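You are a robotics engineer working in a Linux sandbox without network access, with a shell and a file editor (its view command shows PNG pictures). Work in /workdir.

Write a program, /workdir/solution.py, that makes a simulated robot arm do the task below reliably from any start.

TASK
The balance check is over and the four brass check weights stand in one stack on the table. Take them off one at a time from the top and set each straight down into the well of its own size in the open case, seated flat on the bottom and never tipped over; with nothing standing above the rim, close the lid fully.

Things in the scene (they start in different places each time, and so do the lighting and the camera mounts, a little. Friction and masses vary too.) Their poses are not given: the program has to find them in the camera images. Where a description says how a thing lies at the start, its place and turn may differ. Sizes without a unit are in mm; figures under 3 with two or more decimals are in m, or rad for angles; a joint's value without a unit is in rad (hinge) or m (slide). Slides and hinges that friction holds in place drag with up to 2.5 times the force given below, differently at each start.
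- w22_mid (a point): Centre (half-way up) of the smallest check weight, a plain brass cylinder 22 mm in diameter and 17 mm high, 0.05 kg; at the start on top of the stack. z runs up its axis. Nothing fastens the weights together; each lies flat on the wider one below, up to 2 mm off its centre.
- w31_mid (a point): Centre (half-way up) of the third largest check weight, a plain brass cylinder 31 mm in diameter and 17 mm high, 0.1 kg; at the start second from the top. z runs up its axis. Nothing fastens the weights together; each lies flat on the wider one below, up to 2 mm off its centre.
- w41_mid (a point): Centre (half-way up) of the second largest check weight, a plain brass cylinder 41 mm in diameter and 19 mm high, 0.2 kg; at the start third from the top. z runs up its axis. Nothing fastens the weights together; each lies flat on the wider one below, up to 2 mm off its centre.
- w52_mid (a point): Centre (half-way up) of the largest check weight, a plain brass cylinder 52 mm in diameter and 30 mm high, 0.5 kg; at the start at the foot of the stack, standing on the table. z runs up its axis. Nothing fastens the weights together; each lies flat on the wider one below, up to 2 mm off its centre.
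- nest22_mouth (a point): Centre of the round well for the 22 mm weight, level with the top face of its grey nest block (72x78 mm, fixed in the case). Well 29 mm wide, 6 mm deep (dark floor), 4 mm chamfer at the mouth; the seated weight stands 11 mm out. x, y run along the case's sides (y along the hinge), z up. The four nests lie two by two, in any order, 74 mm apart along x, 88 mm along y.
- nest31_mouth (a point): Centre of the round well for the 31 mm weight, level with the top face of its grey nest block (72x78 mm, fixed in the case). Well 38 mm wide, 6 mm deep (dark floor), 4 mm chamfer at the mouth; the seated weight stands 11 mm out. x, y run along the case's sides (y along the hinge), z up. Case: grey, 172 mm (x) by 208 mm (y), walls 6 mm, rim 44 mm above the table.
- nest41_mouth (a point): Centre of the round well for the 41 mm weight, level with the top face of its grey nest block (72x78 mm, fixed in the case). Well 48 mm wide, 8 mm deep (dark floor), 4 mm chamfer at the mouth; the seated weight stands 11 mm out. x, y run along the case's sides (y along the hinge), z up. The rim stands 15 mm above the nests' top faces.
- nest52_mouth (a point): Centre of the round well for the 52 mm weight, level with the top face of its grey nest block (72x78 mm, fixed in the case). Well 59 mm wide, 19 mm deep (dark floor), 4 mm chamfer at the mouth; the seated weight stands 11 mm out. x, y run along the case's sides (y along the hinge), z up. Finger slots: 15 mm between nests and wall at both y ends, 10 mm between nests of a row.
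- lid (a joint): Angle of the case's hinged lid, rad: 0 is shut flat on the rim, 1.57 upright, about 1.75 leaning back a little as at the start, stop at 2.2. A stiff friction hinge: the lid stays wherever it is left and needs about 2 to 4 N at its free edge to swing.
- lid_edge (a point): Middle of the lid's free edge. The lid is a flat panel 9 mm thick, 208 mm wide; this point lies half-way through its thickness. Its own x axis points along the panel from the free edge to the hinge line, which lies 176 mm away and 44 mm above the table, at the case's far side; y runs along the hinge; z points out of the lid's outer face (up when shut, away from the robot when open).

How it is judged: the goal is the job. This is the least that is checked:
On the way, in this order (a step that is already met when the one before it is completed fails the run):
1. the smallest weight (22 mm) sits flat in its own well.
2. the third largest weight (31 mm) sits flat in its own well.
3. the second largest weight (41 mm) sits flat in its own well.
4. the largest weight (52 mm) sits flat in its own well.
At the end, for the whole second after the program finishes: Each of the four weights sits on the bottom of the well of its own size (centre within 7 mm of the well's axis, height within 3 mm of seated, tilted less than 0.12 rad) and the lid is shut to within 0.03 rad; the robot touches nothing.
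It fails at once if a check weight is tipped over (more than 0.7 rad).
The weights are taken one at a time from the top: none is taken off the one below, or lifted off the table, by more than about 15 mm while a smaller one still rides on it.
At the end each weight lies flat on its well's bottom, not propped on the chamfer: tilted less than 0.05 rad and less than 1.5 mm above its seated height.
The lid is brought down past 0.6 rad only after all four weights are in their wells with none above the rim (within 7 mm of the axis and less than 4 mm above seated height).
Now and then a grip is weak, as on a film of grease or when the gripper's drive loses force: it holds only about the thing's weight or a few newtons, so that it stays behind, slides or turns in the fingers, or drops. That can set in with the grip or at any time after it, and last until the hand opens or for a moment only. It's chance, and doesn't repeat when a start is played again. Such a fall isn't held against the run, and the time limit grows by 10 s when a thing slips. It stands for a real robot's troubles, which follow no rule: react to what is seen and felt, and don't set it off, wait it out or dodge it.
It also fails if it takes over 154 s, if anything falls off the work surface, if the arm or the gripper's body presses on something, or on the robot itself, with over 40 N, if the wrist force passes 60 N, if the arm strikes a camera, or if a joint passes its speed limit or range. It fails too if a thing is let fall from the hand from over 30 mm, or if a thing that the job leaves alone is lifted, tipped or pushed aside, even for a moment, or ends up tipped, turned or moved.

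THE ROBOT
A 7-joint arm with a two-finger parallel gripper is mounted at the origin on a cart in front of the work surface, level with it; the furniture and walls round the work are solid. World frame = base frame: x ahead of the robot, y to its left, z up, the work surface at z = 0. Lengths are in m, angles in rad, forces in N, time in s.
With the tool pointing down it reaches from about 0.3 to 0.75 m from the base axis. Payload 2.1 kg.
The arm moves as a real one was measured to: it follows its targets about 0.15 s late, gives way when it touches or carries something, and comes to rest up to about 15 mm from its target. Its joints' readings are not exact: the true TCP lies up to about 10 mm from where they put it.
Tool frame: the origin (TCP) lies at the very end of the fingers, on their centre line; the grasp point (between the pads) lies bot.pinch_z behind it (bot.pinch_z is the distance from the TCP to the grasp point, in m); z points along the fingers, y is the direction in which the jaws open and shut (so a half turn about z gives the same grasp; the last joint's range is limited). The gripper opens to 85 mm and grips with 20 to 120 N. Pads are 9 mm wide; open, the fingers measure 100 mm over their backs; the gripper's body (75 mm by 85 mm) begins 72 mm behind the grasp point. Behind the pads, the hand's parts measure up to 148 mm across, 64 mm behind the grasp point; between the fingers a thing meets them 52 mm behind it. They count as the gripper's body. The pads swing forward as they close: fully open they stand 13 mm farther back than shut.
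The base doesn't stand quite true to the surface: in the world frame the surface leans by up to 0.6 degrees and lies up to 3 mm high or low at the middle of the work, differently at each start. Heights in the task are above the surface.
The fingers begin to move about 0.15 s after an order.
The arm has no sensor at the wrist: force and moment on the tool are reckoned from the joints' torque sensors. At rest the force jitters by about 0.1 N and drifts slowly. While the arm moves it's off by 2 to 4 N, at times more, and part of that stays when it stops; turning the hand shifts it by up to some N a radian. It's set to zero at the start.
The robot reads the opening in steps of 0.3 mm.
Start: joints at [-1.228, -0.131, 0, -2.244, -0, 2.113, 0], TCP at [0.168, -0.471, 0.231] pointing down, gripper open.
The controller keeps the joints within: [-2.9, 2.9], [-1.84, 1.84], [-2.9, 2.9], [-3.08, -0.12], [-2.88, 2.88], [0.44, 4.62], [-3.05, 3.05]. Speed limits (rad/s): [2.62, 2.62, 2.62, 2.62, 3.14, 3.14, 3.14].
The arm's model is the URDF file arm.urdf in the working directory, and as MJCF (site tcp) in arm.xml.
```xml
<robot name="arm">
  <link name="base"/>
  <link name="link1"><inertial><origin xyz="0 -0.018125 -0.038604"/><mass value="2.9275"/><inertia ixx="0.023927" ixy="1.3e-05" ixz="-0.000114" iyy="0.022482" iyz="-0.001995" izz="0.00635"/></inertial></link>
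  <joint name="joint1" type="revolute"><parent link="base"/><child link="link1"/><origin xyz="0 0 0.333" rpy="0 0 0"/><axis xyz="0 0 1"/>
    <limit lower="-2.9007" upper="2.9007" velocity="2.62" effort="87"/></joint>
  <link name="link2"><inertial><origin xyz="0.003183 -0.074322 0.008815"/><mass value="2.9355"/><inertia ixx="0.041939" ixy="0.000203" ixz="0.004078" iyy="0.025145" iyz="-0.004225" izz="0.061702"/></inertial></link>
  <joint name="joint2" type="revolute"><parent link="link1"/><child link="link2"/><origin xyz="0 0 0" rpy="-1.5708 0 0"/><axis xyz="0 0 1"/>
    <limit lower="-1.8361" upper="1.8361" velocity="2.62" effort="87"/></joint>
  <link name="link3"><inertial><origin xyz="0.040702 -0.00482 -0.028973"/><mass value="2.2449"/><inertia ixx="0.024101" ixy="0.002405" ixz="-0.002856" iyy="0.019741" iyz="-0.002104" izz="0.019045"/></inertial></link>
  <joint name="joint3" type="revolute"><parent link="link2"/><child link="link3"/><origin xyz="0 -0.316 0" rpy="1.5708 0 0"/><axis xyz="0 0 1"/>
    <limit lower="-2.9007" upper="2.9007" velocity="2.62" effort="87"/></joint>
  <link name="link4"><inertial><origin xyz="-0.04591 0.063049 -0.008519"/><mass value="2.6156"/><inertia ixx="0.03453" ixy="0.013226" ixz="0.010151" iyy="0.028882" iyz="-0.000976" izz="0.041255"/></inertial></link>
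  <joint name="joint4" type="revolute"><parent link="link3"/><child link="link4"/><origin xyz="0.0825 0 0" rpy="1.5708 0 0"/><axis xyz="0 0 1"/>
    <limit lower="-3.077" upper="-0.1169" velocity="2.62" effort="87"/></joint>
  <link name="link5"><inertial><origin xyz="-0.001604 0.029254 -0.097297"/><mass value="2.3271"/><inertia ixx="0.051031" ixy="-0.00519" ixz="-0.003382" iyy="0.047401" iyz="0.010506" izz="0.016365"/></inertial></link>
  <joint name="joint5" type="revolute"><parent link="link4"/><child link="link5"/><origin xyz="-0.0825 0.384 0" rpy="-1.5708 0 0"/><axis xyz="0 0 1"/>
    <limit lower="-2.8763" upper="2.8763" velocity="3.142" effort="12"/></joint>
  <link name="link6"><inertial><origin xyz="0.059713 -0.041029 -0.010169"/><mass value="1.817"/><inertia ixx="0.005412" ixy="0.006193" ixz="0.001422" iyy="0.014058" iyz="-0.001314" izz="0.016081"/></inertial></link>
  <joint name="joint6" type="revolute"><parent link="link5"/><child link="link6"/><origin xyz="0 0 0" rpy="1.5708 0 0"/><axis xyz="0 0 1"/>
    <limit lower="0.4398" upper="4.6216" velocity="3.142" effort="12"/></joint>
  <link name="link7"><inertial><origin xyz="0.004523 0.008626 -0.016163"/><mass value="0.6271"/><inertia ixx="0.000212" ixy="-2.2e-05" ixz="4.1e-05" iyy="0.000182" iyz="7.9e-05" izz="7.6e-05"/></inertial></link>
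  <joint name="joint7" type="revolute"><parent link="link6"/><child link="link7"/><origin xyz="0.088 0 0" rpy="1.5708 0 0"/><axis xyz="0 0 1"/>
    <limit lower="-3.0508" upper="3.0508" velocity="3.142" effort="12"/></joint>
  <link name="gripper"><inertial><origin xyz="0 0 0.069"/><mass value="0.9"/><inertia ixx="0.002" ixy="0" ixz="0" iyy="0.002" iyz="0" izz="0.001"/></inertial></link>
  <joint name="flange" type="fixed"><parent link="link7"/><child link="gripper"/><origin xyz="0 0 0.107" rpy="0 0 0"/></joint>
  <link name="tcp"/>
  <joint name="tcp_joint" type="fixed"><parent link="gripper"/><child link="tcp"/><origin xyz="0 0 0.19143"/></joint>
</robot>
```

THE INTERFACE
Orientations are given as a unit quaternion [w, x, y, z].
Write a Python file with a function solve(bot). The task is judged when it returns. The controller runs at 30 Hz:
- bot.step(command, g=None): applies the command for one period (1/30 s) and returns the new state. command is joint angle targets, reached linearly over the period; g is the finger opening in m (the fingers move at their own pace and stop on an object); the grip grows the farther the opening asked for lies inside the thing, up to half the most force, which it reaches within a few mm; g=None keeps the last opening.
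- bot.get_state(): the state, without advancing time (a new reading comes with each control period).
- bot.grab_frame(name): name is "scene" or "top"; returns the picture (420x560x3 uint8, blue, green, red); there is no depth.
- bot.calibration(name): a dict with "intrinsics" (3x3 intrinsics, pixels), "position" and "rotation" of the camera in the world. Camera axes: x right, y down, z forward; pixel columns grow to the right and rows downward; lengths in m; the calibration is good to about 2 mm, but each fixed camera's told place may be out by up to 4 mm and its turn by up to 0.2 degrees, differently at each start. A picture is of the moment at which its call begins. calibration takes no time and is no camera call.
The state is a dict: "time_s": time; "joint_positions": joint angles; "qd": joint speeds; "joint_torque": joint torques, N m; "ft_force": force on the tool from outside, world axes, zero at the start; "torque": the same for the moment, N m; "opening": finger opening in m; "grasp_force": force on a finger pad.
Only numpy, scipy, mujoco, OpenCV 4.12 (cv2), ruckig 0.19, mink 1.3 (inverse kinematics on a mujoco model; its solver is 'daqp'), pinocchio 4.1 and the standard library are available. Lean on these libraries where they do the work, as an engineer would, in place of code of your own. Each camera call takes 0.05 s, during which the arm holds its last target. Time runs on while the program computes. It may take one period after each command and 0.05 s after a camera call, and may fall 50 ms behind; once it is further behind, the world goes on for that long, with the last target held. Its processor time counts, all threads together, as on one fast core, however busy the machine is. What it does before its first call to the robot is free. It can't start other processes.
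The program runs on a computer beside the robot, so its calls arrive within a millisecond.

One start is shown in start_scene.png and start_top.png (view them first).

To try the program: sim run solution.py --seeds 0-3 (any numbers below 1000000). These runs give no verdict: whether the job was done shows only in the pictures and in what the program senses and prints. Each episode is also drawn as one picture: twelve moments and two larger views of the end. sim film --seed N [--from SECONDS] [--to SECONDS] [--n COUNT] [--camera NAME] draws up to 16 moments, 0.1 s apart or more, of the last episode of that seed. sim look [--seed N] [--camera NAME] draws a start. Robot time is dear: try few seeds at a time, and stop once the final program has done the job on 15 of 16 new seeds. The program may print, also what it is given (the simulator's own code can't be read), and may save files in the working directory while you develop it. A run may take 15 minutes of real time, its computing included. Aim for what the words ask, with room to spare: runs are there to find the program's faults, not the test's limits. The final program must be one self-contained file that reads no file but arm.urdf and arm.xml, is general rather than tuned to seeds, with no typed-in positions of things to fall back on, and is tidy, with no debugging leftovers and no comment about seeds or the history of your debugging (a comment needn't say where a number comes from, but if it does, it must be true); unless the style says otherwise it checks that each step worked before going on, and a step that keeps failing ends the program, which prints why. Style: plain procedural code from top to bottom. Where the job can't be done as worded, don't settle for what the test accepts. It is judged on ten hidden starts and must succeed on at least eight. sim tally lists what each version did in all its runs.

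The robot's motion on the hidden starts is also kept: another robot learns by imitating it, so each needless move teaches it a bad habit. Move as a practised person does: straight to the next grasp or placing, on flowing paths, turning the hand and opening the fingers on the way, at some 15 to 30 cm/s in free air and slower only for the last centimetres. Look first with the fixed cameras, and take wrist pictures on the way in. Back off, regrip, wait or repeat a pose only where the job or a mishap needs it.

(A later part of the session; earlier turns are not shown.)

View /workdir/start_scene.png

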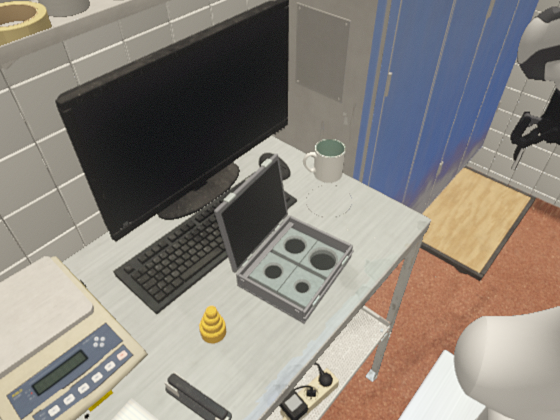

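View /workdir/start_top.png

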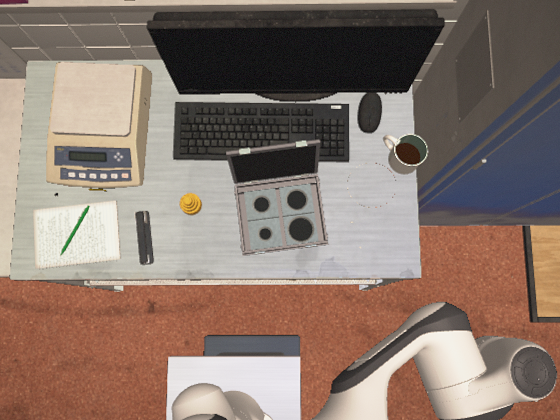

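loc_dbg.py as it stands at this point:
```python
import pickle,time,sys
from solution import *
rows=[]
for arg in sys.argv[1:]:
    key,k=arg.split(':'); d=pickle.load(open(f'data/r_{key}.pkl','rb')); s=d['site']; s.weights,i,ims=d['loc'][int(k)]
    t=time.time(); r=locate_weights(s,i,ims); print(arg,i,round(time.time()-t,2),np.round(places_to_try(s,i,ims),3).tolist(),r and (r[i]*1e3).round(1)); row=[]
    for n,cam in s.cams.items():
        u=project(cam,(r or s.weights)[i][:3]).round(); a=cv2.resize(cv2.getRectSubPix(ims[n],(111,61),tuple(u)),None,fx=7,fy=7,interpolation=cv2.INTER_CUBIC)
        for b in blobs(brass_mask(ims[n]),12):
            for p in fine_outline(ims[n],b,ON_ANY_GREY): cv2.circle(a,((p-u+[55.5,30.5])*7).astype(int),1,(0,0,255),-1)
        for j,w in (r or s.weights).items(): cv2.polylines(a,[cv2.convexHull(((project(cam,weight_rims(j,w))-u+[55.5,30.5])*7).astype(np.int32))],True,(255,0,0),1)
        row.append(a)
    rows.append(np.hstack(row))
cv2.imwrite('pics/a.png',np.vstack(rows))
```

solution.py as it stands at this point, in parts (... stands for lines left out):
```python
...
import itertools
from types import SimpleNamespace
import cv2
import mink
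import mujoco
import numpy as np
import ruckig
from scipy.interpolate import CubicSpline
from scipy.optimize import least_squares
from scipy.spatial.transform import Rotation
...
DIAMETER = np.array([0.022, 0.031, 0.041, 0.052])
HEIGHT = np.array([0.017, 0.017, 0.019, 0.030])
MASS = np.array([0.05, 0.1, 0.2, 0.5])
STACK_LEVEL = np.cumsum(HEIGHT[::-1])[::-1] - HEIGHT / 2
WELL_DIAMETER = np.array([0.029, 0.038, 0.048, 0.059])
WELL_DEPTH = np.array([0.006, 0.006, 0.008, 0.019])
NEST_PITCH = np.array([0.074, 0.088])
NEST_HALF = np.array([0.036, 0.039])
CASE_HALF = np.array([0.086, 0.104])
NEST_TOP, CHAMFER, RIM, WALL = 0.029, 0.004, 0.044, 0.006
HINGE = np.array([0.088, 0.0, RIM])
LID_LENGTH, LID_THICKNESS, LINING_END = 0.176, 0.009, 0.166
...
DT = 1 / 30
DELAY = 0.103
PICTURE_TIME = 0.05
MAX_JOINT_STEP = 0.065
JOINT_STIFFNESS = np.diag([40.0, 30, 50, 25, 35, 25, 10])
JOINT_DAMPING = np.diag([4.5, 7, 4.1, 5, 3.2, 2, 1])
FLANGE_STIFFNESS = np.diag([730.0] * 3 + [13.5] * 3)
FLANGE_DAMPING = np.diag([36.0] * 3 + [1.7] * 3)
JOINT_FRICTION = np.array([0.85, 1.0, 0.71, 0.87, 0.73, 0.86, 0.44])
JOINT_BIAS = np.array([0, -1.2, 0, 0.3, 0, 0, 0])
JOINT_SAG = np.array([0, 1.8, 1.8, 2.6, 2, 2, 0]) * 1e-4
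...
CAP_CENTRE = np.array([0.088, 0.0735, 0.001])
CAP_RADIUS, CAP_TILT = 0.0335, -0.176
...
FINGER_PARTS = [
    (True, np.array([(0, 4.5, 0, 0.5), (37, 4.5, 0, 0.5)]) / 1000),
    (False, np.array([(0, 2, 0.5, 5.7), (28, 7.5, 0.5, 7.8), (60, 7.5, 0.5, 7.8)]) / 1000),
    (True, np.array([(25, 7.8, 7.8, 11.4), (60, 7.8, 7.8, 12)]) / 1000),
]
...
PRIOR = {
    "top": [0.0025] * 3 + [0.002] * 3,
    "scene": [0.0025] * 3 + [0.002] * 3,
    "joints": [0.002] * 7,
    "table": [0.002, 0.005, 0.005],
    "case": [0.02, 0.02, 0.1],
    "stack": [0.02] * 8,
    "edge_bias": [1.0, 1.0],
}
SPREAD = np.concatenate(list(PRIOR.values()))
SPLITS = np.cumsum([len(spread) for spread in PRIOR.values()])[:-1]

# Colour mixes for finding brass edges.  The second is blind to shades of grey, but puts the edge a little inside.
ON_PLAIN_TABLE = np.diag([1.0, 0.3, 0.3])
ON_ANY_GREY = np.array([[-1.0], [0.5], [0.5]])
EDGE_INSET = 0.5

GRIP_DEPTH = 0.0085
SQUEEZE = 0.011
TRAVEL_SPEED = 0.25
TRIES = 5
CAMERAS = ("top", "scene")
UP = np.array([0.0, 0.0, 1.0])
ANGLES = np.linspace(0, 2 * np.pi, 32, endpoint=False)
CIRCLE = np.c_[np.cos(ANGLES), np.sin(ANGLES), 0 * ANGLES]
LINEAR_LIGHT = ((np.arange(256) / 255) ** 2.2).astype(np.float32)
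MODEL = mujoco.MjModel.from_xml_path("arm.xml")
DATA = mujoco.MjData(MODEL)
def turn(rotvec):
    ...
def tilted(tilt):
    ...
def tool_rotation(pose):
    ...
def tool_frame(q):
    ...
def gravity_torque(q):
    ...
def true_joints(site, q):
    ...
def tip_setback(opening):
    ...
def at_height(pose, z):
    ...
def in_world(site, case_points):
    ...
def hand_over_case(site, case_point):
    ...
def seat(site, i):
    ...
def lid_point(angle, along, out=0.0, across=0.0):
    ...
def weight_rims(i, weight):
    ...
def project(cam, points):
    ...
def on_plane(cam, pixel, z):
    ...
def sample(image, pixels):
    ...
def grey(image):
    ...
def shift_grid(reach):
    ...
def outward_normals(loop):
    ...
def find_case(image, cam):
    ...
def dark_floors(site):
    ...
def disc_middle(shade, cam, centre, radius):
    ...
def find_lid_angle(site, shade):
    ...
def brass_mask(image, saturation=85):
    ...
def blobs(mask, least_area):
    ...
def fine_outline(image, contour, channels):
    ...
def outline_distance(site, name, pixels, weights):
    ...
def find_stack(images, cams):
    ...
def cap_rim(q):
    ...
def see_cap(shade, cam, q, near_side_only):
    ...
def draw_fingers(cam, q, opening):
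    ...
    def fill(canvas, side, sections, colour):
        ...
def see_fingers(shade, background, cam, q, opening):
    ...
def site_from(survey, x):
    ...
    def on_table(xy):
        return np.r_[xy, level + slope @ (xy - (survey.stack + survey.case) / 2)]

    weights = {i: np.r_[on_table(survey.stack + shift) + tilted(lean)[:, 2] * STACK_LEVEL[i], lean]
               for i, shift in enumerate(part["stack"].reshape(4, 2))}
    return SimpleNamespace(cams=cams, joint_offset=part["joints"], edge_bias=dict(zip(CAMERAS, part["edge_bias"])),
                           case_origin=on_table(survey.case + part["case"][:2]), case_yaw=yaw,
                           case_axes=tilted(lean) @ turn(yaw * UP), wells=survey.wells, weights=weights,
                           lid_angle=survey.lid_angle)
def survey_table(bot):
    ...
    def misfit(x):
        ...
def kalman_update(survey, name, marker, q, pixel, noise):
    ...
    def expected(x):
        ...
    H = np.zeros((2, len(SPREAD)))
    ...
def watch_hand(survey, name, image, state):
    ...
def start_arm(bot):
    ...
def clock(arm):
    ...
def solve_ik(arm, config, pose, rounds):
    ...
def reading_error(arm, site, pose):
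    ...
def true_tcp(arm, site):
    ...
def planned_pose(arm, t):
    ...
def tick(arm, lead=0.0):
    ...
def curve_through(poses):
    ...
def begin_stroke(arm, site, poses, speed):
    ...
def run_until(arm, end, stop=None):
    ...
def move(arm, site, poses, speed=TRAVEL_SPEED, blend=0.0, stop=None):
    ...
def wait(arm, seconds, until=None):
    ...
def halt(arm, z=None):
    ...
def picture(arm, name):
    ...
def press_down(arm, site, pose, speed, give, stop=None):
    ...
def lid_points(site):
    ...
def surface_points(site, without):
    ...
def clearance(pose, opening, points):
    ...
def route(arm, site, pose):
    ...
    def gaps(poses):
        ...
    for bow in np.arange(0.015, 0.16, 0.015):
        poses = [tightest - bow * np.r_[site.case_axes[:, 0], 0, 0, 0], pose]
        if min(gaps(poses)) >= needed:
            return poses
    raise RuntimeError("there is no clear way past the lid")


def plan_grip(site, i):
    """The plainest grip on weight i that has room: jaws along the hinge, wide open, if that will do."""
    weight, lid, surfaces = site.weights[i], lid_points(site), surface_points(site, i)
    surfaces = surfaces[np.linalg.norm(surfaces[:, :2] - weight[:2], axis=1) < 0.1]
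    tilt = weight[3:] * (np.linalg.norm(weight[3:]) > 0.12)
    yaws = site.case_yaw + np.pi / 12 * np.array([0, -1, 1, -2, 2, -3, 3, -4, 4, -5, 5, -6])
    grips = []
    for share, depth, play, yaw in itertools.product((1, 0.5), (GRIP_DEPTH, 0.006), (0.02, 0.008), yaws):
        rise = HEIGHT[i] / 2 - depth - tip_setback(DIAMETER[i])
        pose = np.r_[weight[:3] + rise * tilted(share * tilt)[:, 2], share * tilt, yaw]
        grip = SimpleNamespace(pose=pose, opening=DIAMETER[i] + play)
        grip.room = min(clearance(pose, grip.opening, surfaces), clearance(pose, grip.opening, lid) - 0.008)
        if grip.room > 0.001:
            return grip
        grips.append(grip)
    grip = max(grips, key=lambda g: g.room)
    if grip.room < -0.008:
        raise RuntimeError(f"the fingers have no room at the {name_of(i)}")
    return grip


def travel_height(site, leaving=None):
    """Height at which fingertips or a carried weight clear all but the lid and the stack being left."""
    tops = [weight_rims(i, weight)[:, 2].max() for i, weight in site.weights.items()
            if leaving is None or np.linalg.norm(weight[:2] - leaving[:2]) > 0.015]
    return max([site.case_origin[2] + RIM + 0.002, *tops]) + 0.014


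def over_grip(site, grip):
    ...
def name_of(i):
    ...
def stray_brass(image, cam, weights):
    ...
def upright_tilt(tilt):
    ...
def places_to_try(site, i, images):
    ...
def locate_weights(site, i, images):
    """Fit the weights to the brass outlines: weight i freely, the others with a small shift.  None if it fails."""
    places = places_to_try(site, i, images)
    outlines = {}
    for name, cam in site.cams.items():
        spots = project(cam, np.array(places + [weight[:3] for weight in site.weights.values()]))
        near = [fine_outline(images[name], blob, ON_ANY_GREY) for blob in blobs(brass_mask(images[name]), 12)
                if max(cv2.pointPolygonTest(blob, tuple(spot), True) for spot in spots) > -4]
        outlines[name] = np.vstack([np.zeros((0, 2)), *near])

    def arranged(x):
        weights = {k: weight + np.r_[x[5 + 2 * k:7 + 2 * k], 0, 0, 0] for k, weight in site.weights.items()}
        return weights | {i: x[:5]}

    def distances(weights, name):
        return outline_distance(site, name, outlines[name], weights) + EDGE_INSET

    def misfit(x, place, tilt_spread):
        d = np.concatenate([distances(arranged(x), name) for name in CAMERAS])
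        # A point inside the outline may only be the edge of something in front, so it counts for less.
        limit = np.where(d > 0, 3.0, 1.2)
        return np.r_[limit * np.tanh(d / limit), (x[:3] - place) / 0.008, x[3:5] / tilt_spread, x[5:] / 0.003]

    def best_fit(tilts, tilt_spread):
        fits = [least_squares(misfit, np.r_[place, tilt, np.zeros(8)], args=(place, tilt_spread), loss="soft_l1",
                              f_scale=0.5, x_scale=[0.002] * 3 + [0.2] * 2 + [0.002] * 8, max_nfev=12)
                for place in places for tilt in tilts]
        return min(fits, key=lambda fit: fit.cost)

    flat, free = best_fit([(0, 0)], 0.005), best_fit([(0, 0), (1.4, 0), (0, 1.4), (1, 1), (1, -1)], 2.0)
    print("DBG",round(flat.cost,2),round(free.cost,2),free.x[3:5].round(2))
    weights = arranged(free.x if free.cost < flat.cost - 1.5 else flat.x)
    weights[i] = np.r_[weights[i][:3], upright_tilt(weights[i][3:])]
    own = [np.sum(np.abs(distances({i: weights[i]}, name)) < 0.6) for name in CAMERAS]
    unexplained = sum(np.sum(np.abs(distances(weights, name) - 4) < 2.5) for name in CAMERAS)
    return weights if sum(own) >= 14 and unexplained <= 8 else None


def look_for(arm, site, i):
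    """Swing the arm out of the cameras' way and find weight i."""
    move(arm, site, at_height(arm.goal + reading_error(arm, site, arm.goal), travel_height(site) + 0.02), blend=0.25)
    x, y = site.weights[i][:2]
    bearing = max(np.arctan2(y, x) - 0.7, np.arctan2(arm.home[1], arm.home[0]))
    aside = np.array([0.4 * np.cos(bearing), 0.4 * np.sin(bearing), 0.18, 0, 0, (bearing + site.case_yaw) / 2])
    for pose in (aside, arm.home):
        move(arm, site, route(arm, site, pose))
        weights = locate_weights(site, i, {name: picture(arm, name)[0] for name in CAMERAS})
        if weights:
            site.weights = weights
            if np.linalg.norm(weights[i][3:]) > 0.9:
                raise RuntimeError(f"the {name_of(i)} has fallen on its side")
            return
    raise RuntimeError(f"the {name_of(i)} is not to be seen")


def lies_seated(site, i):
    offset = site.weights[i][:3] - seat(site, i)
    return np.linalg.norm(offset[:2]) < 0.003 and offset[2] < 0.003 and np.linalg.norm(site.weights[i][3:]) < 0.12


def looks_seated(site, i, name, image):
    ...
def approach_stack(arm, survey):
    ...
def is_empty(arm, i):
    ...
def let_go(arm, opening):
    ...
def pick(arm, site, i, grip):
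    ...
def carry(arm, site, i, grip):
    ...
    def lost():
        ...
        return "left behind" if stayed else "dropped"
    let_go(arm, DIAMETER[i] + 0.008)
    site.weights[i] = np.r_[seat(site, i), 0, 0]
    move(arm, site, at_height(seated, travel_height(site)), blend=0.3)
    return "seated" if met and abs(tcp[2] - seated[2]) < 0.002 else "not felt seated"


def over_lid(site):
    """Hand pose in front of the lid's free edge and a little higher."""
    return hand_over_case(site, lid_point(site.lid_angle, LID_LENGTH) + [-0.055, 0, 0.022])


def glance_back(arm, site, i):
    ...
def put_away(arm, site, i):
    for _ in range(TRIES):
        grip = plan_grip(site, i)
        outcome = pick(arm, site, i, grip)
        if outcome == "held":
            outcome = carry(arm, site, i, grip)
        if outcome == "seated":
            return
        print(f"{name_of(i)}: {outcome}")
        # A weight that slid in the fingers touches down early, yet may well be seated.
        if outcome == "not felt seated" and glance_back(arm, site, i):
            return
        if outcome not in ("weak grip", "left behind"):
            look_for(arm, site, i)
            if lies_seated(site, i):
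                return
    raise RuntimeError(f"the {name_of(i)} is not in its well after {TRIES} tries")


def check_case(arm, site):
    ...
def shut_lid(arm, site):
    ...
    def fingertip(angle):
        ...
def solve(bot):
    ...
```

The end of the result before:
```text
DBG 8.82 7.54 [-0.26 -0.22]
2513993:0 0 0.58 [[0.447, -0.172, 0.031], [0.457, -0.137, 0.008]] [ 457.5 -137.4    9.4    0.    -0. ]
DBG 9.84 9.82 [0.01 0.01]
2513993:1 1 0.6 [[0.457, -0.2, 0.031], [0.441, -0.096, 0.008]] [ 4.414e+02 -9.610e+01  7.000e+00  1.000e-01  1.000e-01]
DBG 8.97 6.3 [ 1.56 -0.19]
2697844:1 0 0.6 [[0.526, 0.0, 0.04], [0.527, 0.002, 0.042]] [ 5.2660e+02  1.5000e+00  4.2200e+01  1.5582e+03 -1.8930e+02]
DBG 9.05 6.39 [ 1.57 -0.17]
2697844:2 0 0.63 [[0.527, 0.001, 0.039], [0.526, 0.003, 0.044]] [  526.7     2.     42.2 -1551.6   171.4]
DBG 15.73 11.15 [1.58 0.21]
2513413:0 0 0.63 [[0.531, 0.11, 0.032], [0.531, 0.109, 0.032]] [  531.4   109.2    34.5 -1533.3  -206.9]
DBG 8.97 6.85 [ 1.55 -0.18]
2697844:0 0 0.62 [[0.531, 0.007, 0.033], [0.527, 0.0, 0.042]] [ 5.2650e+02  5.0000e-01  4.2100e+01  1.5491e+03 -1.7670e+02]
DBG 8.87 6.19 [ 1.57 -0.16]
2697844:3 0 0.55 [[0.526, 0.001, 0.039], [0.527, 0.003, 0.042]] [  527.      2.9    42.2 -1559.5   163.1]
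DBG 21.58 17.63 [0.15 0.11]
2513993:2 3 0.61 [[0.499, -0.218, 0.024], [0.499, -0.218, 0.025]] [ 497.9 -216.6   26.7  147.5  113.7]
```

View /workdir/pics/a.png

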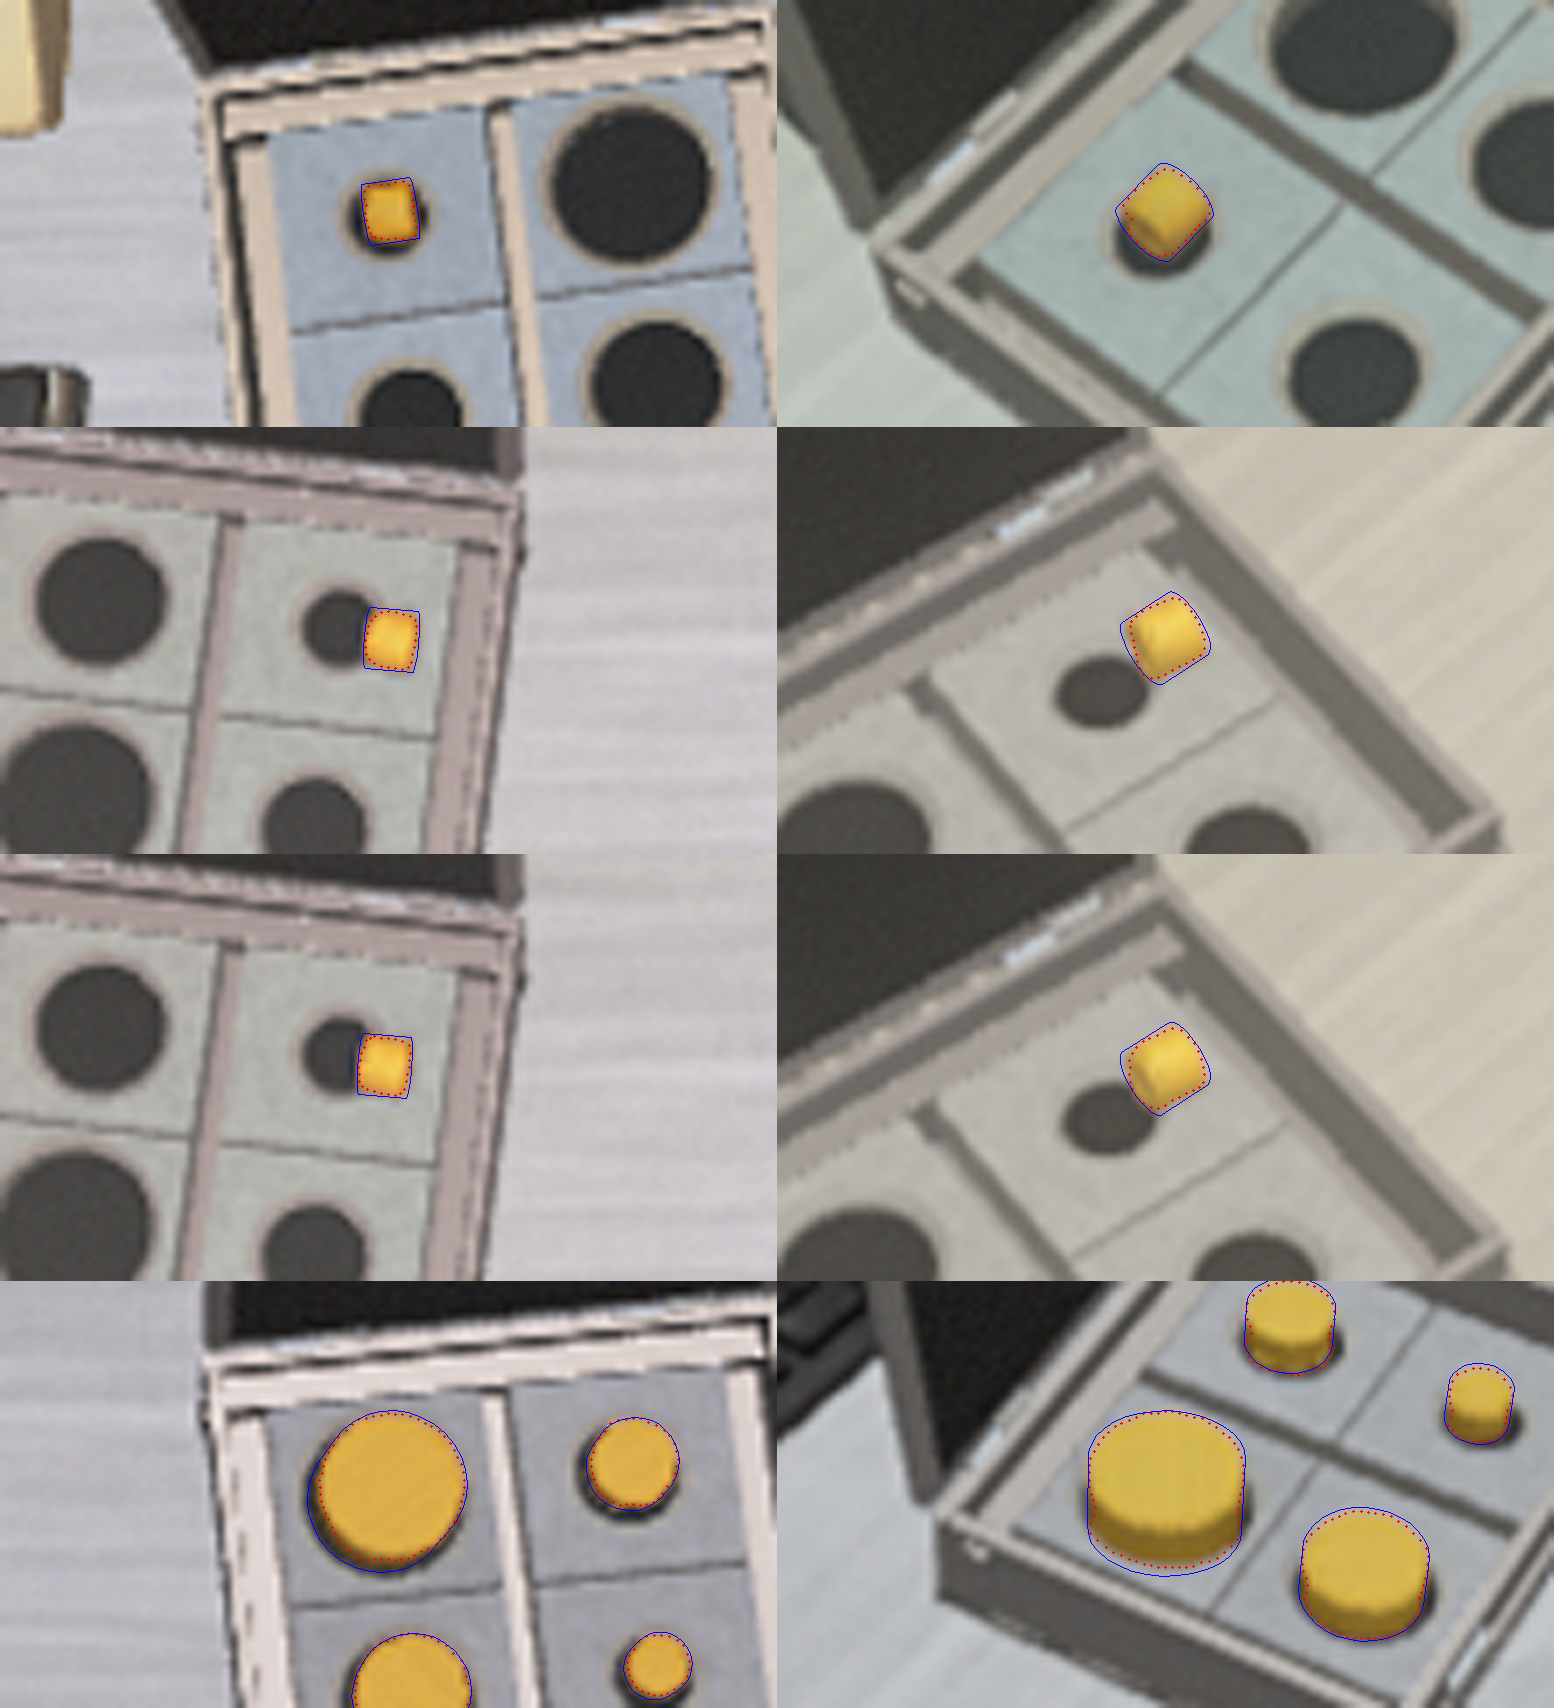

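```bash
cd /workdir; python - <<'E'
s=open('solution.py').read()
def rep(a,b,n=1):
    global s
    assert s.count(a)==n,(a,s.count(a)); s=s.replace(a,b)
rep('''    print("DBG",round(flat.cost,2),round(free.cost,2),free.x[3:5].round(2))
    weights = arranged(free.x if free.cost < flat.cost - 1.5 else flat.x)
''','''    leaning = free.cost < flat.cost - 1.5 and np.linalg.norm(upright_tilt(free.x[3:5])) > 0.25
    weights = arranged(free.x if leaning else flat.x)
''')
rep('EDGE_INSET = 0.5','EDGE_INSET = 0.6')
rep("lid_angle=survey.lid_angle)","stack=on_table(survey.stack), lid_angle=survey.lid_angle)")
rep('''            if np.linalg.norm(weights[i][3:]) > 0.9:
                raise RuntimeError(f"the {name_of(i)} has fallen on its side")
''','')
rep(" and np.linalg.norm(site.weights[i][3:]) < 0.12"," and np.linalg.norm(site.weights[i][3:]) < 0.25")
a=s.index('def plan_grip'); b=s.index('def travel_height')
s=s[:a]+'''def first_with_room(site, i, grips):
    """The first of the (pose, opening) pairs that leaves the hand room, or else the least cramped."""
    lid, surfaces = lid_points(site), surface_points(site, i)
    tried = []
    for pose, opening in grips:
        near = surfaces[np.linalg.norm(surfaces[:, :2] - pose[:2], axis=1) < 0.12]
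        room = min(clearance(pose, opening, near), clearance(pose, opening, lid) - 0.008)
        tried.append(SimpleNamespace(pose=pose, opening=opening, room=room))
        if room > 0.001:
            break
    if not tried or max(grip.room for grip in tried) < -0.008:
        raise RuntimeError(f"the hand has no room to handle the {name_of(i)}")
    return max(tried, key=lambda grip: grip.room)


def on_its_side(site, i):
    return np.linalg.norm(site.weights[i][3:]) > 0.85


def standing_grips(site, i):
    """Grips on the top of a weight, plainest first: along its axis, wide open, jaws along the hinge."""
    centre, tilt = site.weights[i][:3], site.weights[i][3:]
    tilt = tilt * (np.linalg.norm(tilt) > 0.1) * min(1, 0.5 / (np.linalg.norm(tilt) + 1e-9))
    yaws = site.case_yaw + np.pi / 12 * np.array([0, -1, 1, -2, 2, -3, 3, -4, 4, -5, 5, -6])
    for share, depth, play, yaw in itertools.product((1, 0.5), (GRIP_DEPTH, 0.006), (0.02, 0.008), yaws):
        rise = HEIGHT[i] / 2 - depth - tip_setback(DIAMETER[i])
        yield np.r_[centre + rise * tilted(share * tilt)[:, 2], share * tilt, yaw], DIAMETER[i] + play


def lying_grips(site, i):
    """Grips across a toppled weight, leaning toward its top: most likely the end it was being carried toward."""
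    centre, axis = site.weights[i][:3], tilted(site.weights[i][3:])[:, 2]
    heading = np.arctan2(axis[1], axis[0]) + np.pi * (axis @ (seat(site, i) - site.stack) < 0)
    yaw = (heading + np.pi / 2) % np.pi - np.pi / 2
    for side, lean, play in itertools.product((1, -1), (0.55, 0.4, 0.25), (0.014, 0.007)):
        tilt = side * lean * np.array([-np.sin(heading), np.cos(heading)])
        # Leaning far toward the robot or away from it would cramp the arm or take the wrist beyond the case.
        if abs(tilt[1]) < 0.3:
            past_middle = 0.004 + tip_setback(DIAMETER[i])
            yield np.r_[centre - past_middle * tilted(tilt)[:, 2], tilt, yaw], DIAMETER[i] + play


def plan_grip(site, i):
    return first_with_room(site, i, (lying_grips if on_its_side(site, i) else standing_grips)(site, i))


'''+s[b:]
rep('''def over_lid(site):''','''def stand_up(arm, site, i, grip):
    """Swing the gripped, toppled weight most of the way upright and let it settle on the table before the stack."""
    site.weights.pop(i)
    toward_case = np.sign(site.case_origin[1] - site.stack[1])
    lean = 1.1 - np.linalg.norm(grip.pose[3:5])
    top_side = np.sign(tilted(grip.pose[3:5])[:2, 2] @ tool_rotation(grip.pose)[:2, 0])
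    hand = [-toward_case * lean, 0, -toward_case * top_side * np.pi / 2]
    down = first_with_room(site, i, [(np.r_[site.stack + [-ahead, -toward_case * aside, 0.008], hand], grip.opening)
                                     for aside in (0, 0.03) for ahead in (0.07, 0.085)]).pose
    high = travel_height(site) + DIAMETER[i] / 2 + 0.015

    def lost():
        return is_empty(arm, i)

    arm.load = 9.81 * MASS[i]
    dropped = (move(arm, site, at_height(over_grip(site, grip), high), 0.15, blend=0.2, stop=lost)
               or move(arm, site, route(arm, site, at_height(down, high)), 0.2, blend=0.2, stop=lost)
               or move(arm, site, at_height(down, down[2] + DIAMETER[i] / 2), 0.12, blend=0.2, stop=lost))
    if dropped:
        halt(arm)
    else:
        press_down(arm, site, at_height(down, site.stack[2]), 0.025, 0.002)
    site.weights[i] = np.r_[true_tcp(arm, site)[:2], site.stack[2] + HEIGHT[i] / 2, 0, 0]
    let_go(arm, DIAMETER[i] + 0.014)
    return "dropped" if dropped else "stood up again"


def over_lid(site):''')
rep('''            outcome = carry(arm, site, i, grip)''','''            outcome = (stand_up if on_its_side(site, i) else carry)(arm, site, i, grip)''')
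rep("TRIES = 5","TRIES = 6")
open('solution.py','w').write(s)
E
python loc_dbg.py 2513993:0 2513993:1 2697844:1 2697844:2 2513413:0 2697844:0 2697844:3 2513993:2; ./mk 0 0; sim run dev.py --seeds 8;  sim run dev.py --seeds 10
```

```text
2513993:0 0 0.57 [[0.447, -0.172, 0.031], [0.457, -0.137, 0.008]] [ 4.575e+02 -1.375e+02  8.800e+00  1.000e-01  0.000e+00]
2513993:1 1 0.49 [[0.457, -0.2, 0.031], [0.441, -0.096, 0.008]] [ 4.413e+02 -9.610e+01  7.300e+00  1.000e-01  1.000e-01]
2697844:1 0 0.55 [[0.526, 0.0, 0.04], [0.527, 0.002, 0.042]] [ 5.2650e+02  1.4000e+00  4.2400e+01  1.5562e+03 -2.0910e+02]
2697844:2 0 0.55 [[0.527, 0.001, 0.039], [0.526, 0.003, 0.044]] [  526.7     1.9    42.4 -1546.6   187.4]
2513413:0 0 0.57 [[0.531, 0.11, 0.032], [0.531, 0.109, 0.032]] [  531.3   109.2    34.7 -1367.4  -204. ]
2697844:0 0 0.57 [[0.531, 0.007, 0.033], [0.527, 0.0, 0.042]] [ 5.2630e+02  5.0000e-01  4.2400e+01 -1.5399e+03  2.6370e+02]
2697844:3 0 0.56 [[0.526, 0.001, 0.039], [0.527, 0.003, 0.042]] [  527.1     3.     42.3 -1353.9   172.4]
2513993:2 3 0.65 [[0.499, -0.218, 0.024], [0.499, -0.218, 0.025]] [ 498.3 -217.1   25.     1.1    1.1]
seed 8: ran (43.69 s, 3.89 s of it while the program computed)
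  peaks (forces smoothed over 0.04 s; joint_speed as a share of its limit): {'wrist_N': 12.63, 'joint_speed': 0.22}
  printed:
    survey cpu 0.10 case [498.8  61.4] 0.11 stack [ 504.  -275.6] lid 1.71
    2.35 kalman TfTfTSfTSfTSf joints [ 0.2 -0.1  0.1 -0.4  1.3 -0.6  0. ]
    3.58 pick 0 held [0.4 0.  0.5] 0.0 0.01 17.5 63 |FORCED DROP at 0.64 22 mm weight: dropped
    8.15   locate 0 (array([ 10.2, -69.3, -10.4]), array([541.5,  42.5,  21.2,  -0.2,   0.3])) cpu 0.60
    12.16 pick 0 missed [-1.1  1.  -0.6] 0.0 0.003 41.5 0 |22 mm weight: missed
    14.96   locate 0 (array([ 10. , -68.7, -10.2]), array([541.3,  43. ,  21.4,  -0.3,   0.4])) cpu 0.49
    18.84 pick 0 missed [-0.9  1.1 -0.6] 0.0 0.003 41.5 0 |22 mm weight: missed
    21.64   locate 0 (array([  9.9, -68.7, -10.1]), array([541.2,  43.1,  21.5,  -0.3,   0.4])) cpu 0.49
    25.57 pick 0 missed [-0.7  1.1 -0.6] 0.0 0.003 41.5 0 |22 mm weight: missed
    28.37   locate 0 (array([  9.9, -68.7, -10.2]), array([541.2,  43. ,  21.4,  -0.3,   0.3])) cpu 0.49
    32.27 pick 0 missed [-1.   1.1 -0.5] 0.0 0.003 41.5 0 |22 mm weight: missed
    35.08   locate 0 (array([  9.6, -68.8, -10. ]), array([540.9,  42.9,  21.5,  -0.3,   0.3])) cpu 0.49
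    38.98 pick 0 missed [-0.7  1.2 -0.6] 0.0 0.003 41.5 0 |22 mm weight: missed
    41.77   locate 0 (array([  9.5, -68.8, -10.1]), array([540.7,  43. ,  21.5,  -0.3,   0.3])) cpu 0.47
    stopped: the 22 mm weight is not in its well after 6 tries
    end 41.77
    key 2513413
seed 8 drawn, picture: /workdir/pics/film_30_8.png
1 run
seed 10: ran (33.69 s, 0.81 s of it while the program computed)
  peaks (forces smoothed over 0.04 s; joint_speed as a share of its limit): {'wrist_N': 17.33, 'joint_speed': 0.3}
  printed:
    survey cpu 0.11 case [504.9  69.6] -0.14 stack [ 477.6 -198.3] lid 1.81
    2.35 kalman TfTfTSfTSfTSf joints [ 0.1  0.8 -0.1 -0.5  1.3 -0.2 -0. ]
    3.55 pick 0 held [0.7 0.6 0.5] 0.0 0.01 17.5 63 |FORCED DROP at 0.61 22 mm weight: dropped
    7.65   locate 0 (array([ 0.7, -0.7, -0.5]), array([534.9,  18.9,  33.3,   0. ,   0.1])) cpu 0.61
    10.44 pick 1 held [0.7 0.2 0.5] 0.0 0.011 26.8 62 |13.01   press True [ 0.7 -0.   0.6] [-1.2 -1.7  5.3]
    15.78 pick 2 held [ 0.5 -0.8  0.7] 0.0 0.014 37.0 62 |18.94   press True [ 0.9  0.6 -0.7] [-2.8 -2.1  3.5]
    22.21 pick 3 held [ 0.4 -0.6  1.1] 0.0 0.078 47.9 65 |25.94   press True [1.2 0.6 0.4] [-1.7 -1.4  0.4]
    seat 0 True [ 0.3 -0.9] |seat 1 True [0.  1.1] |seat 2 True [-0.   1.1] |seat 3 True [0.3 1.1] |31.43   press True [-1.5 -0.4  0.7] [-3.7 -0.7 13.8]
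    done: four weights seated, lid shut
    end 32.39
    key 2697844
seed 10 drawn, picture: /workdir/pics/film_31_10.png
1 run
```

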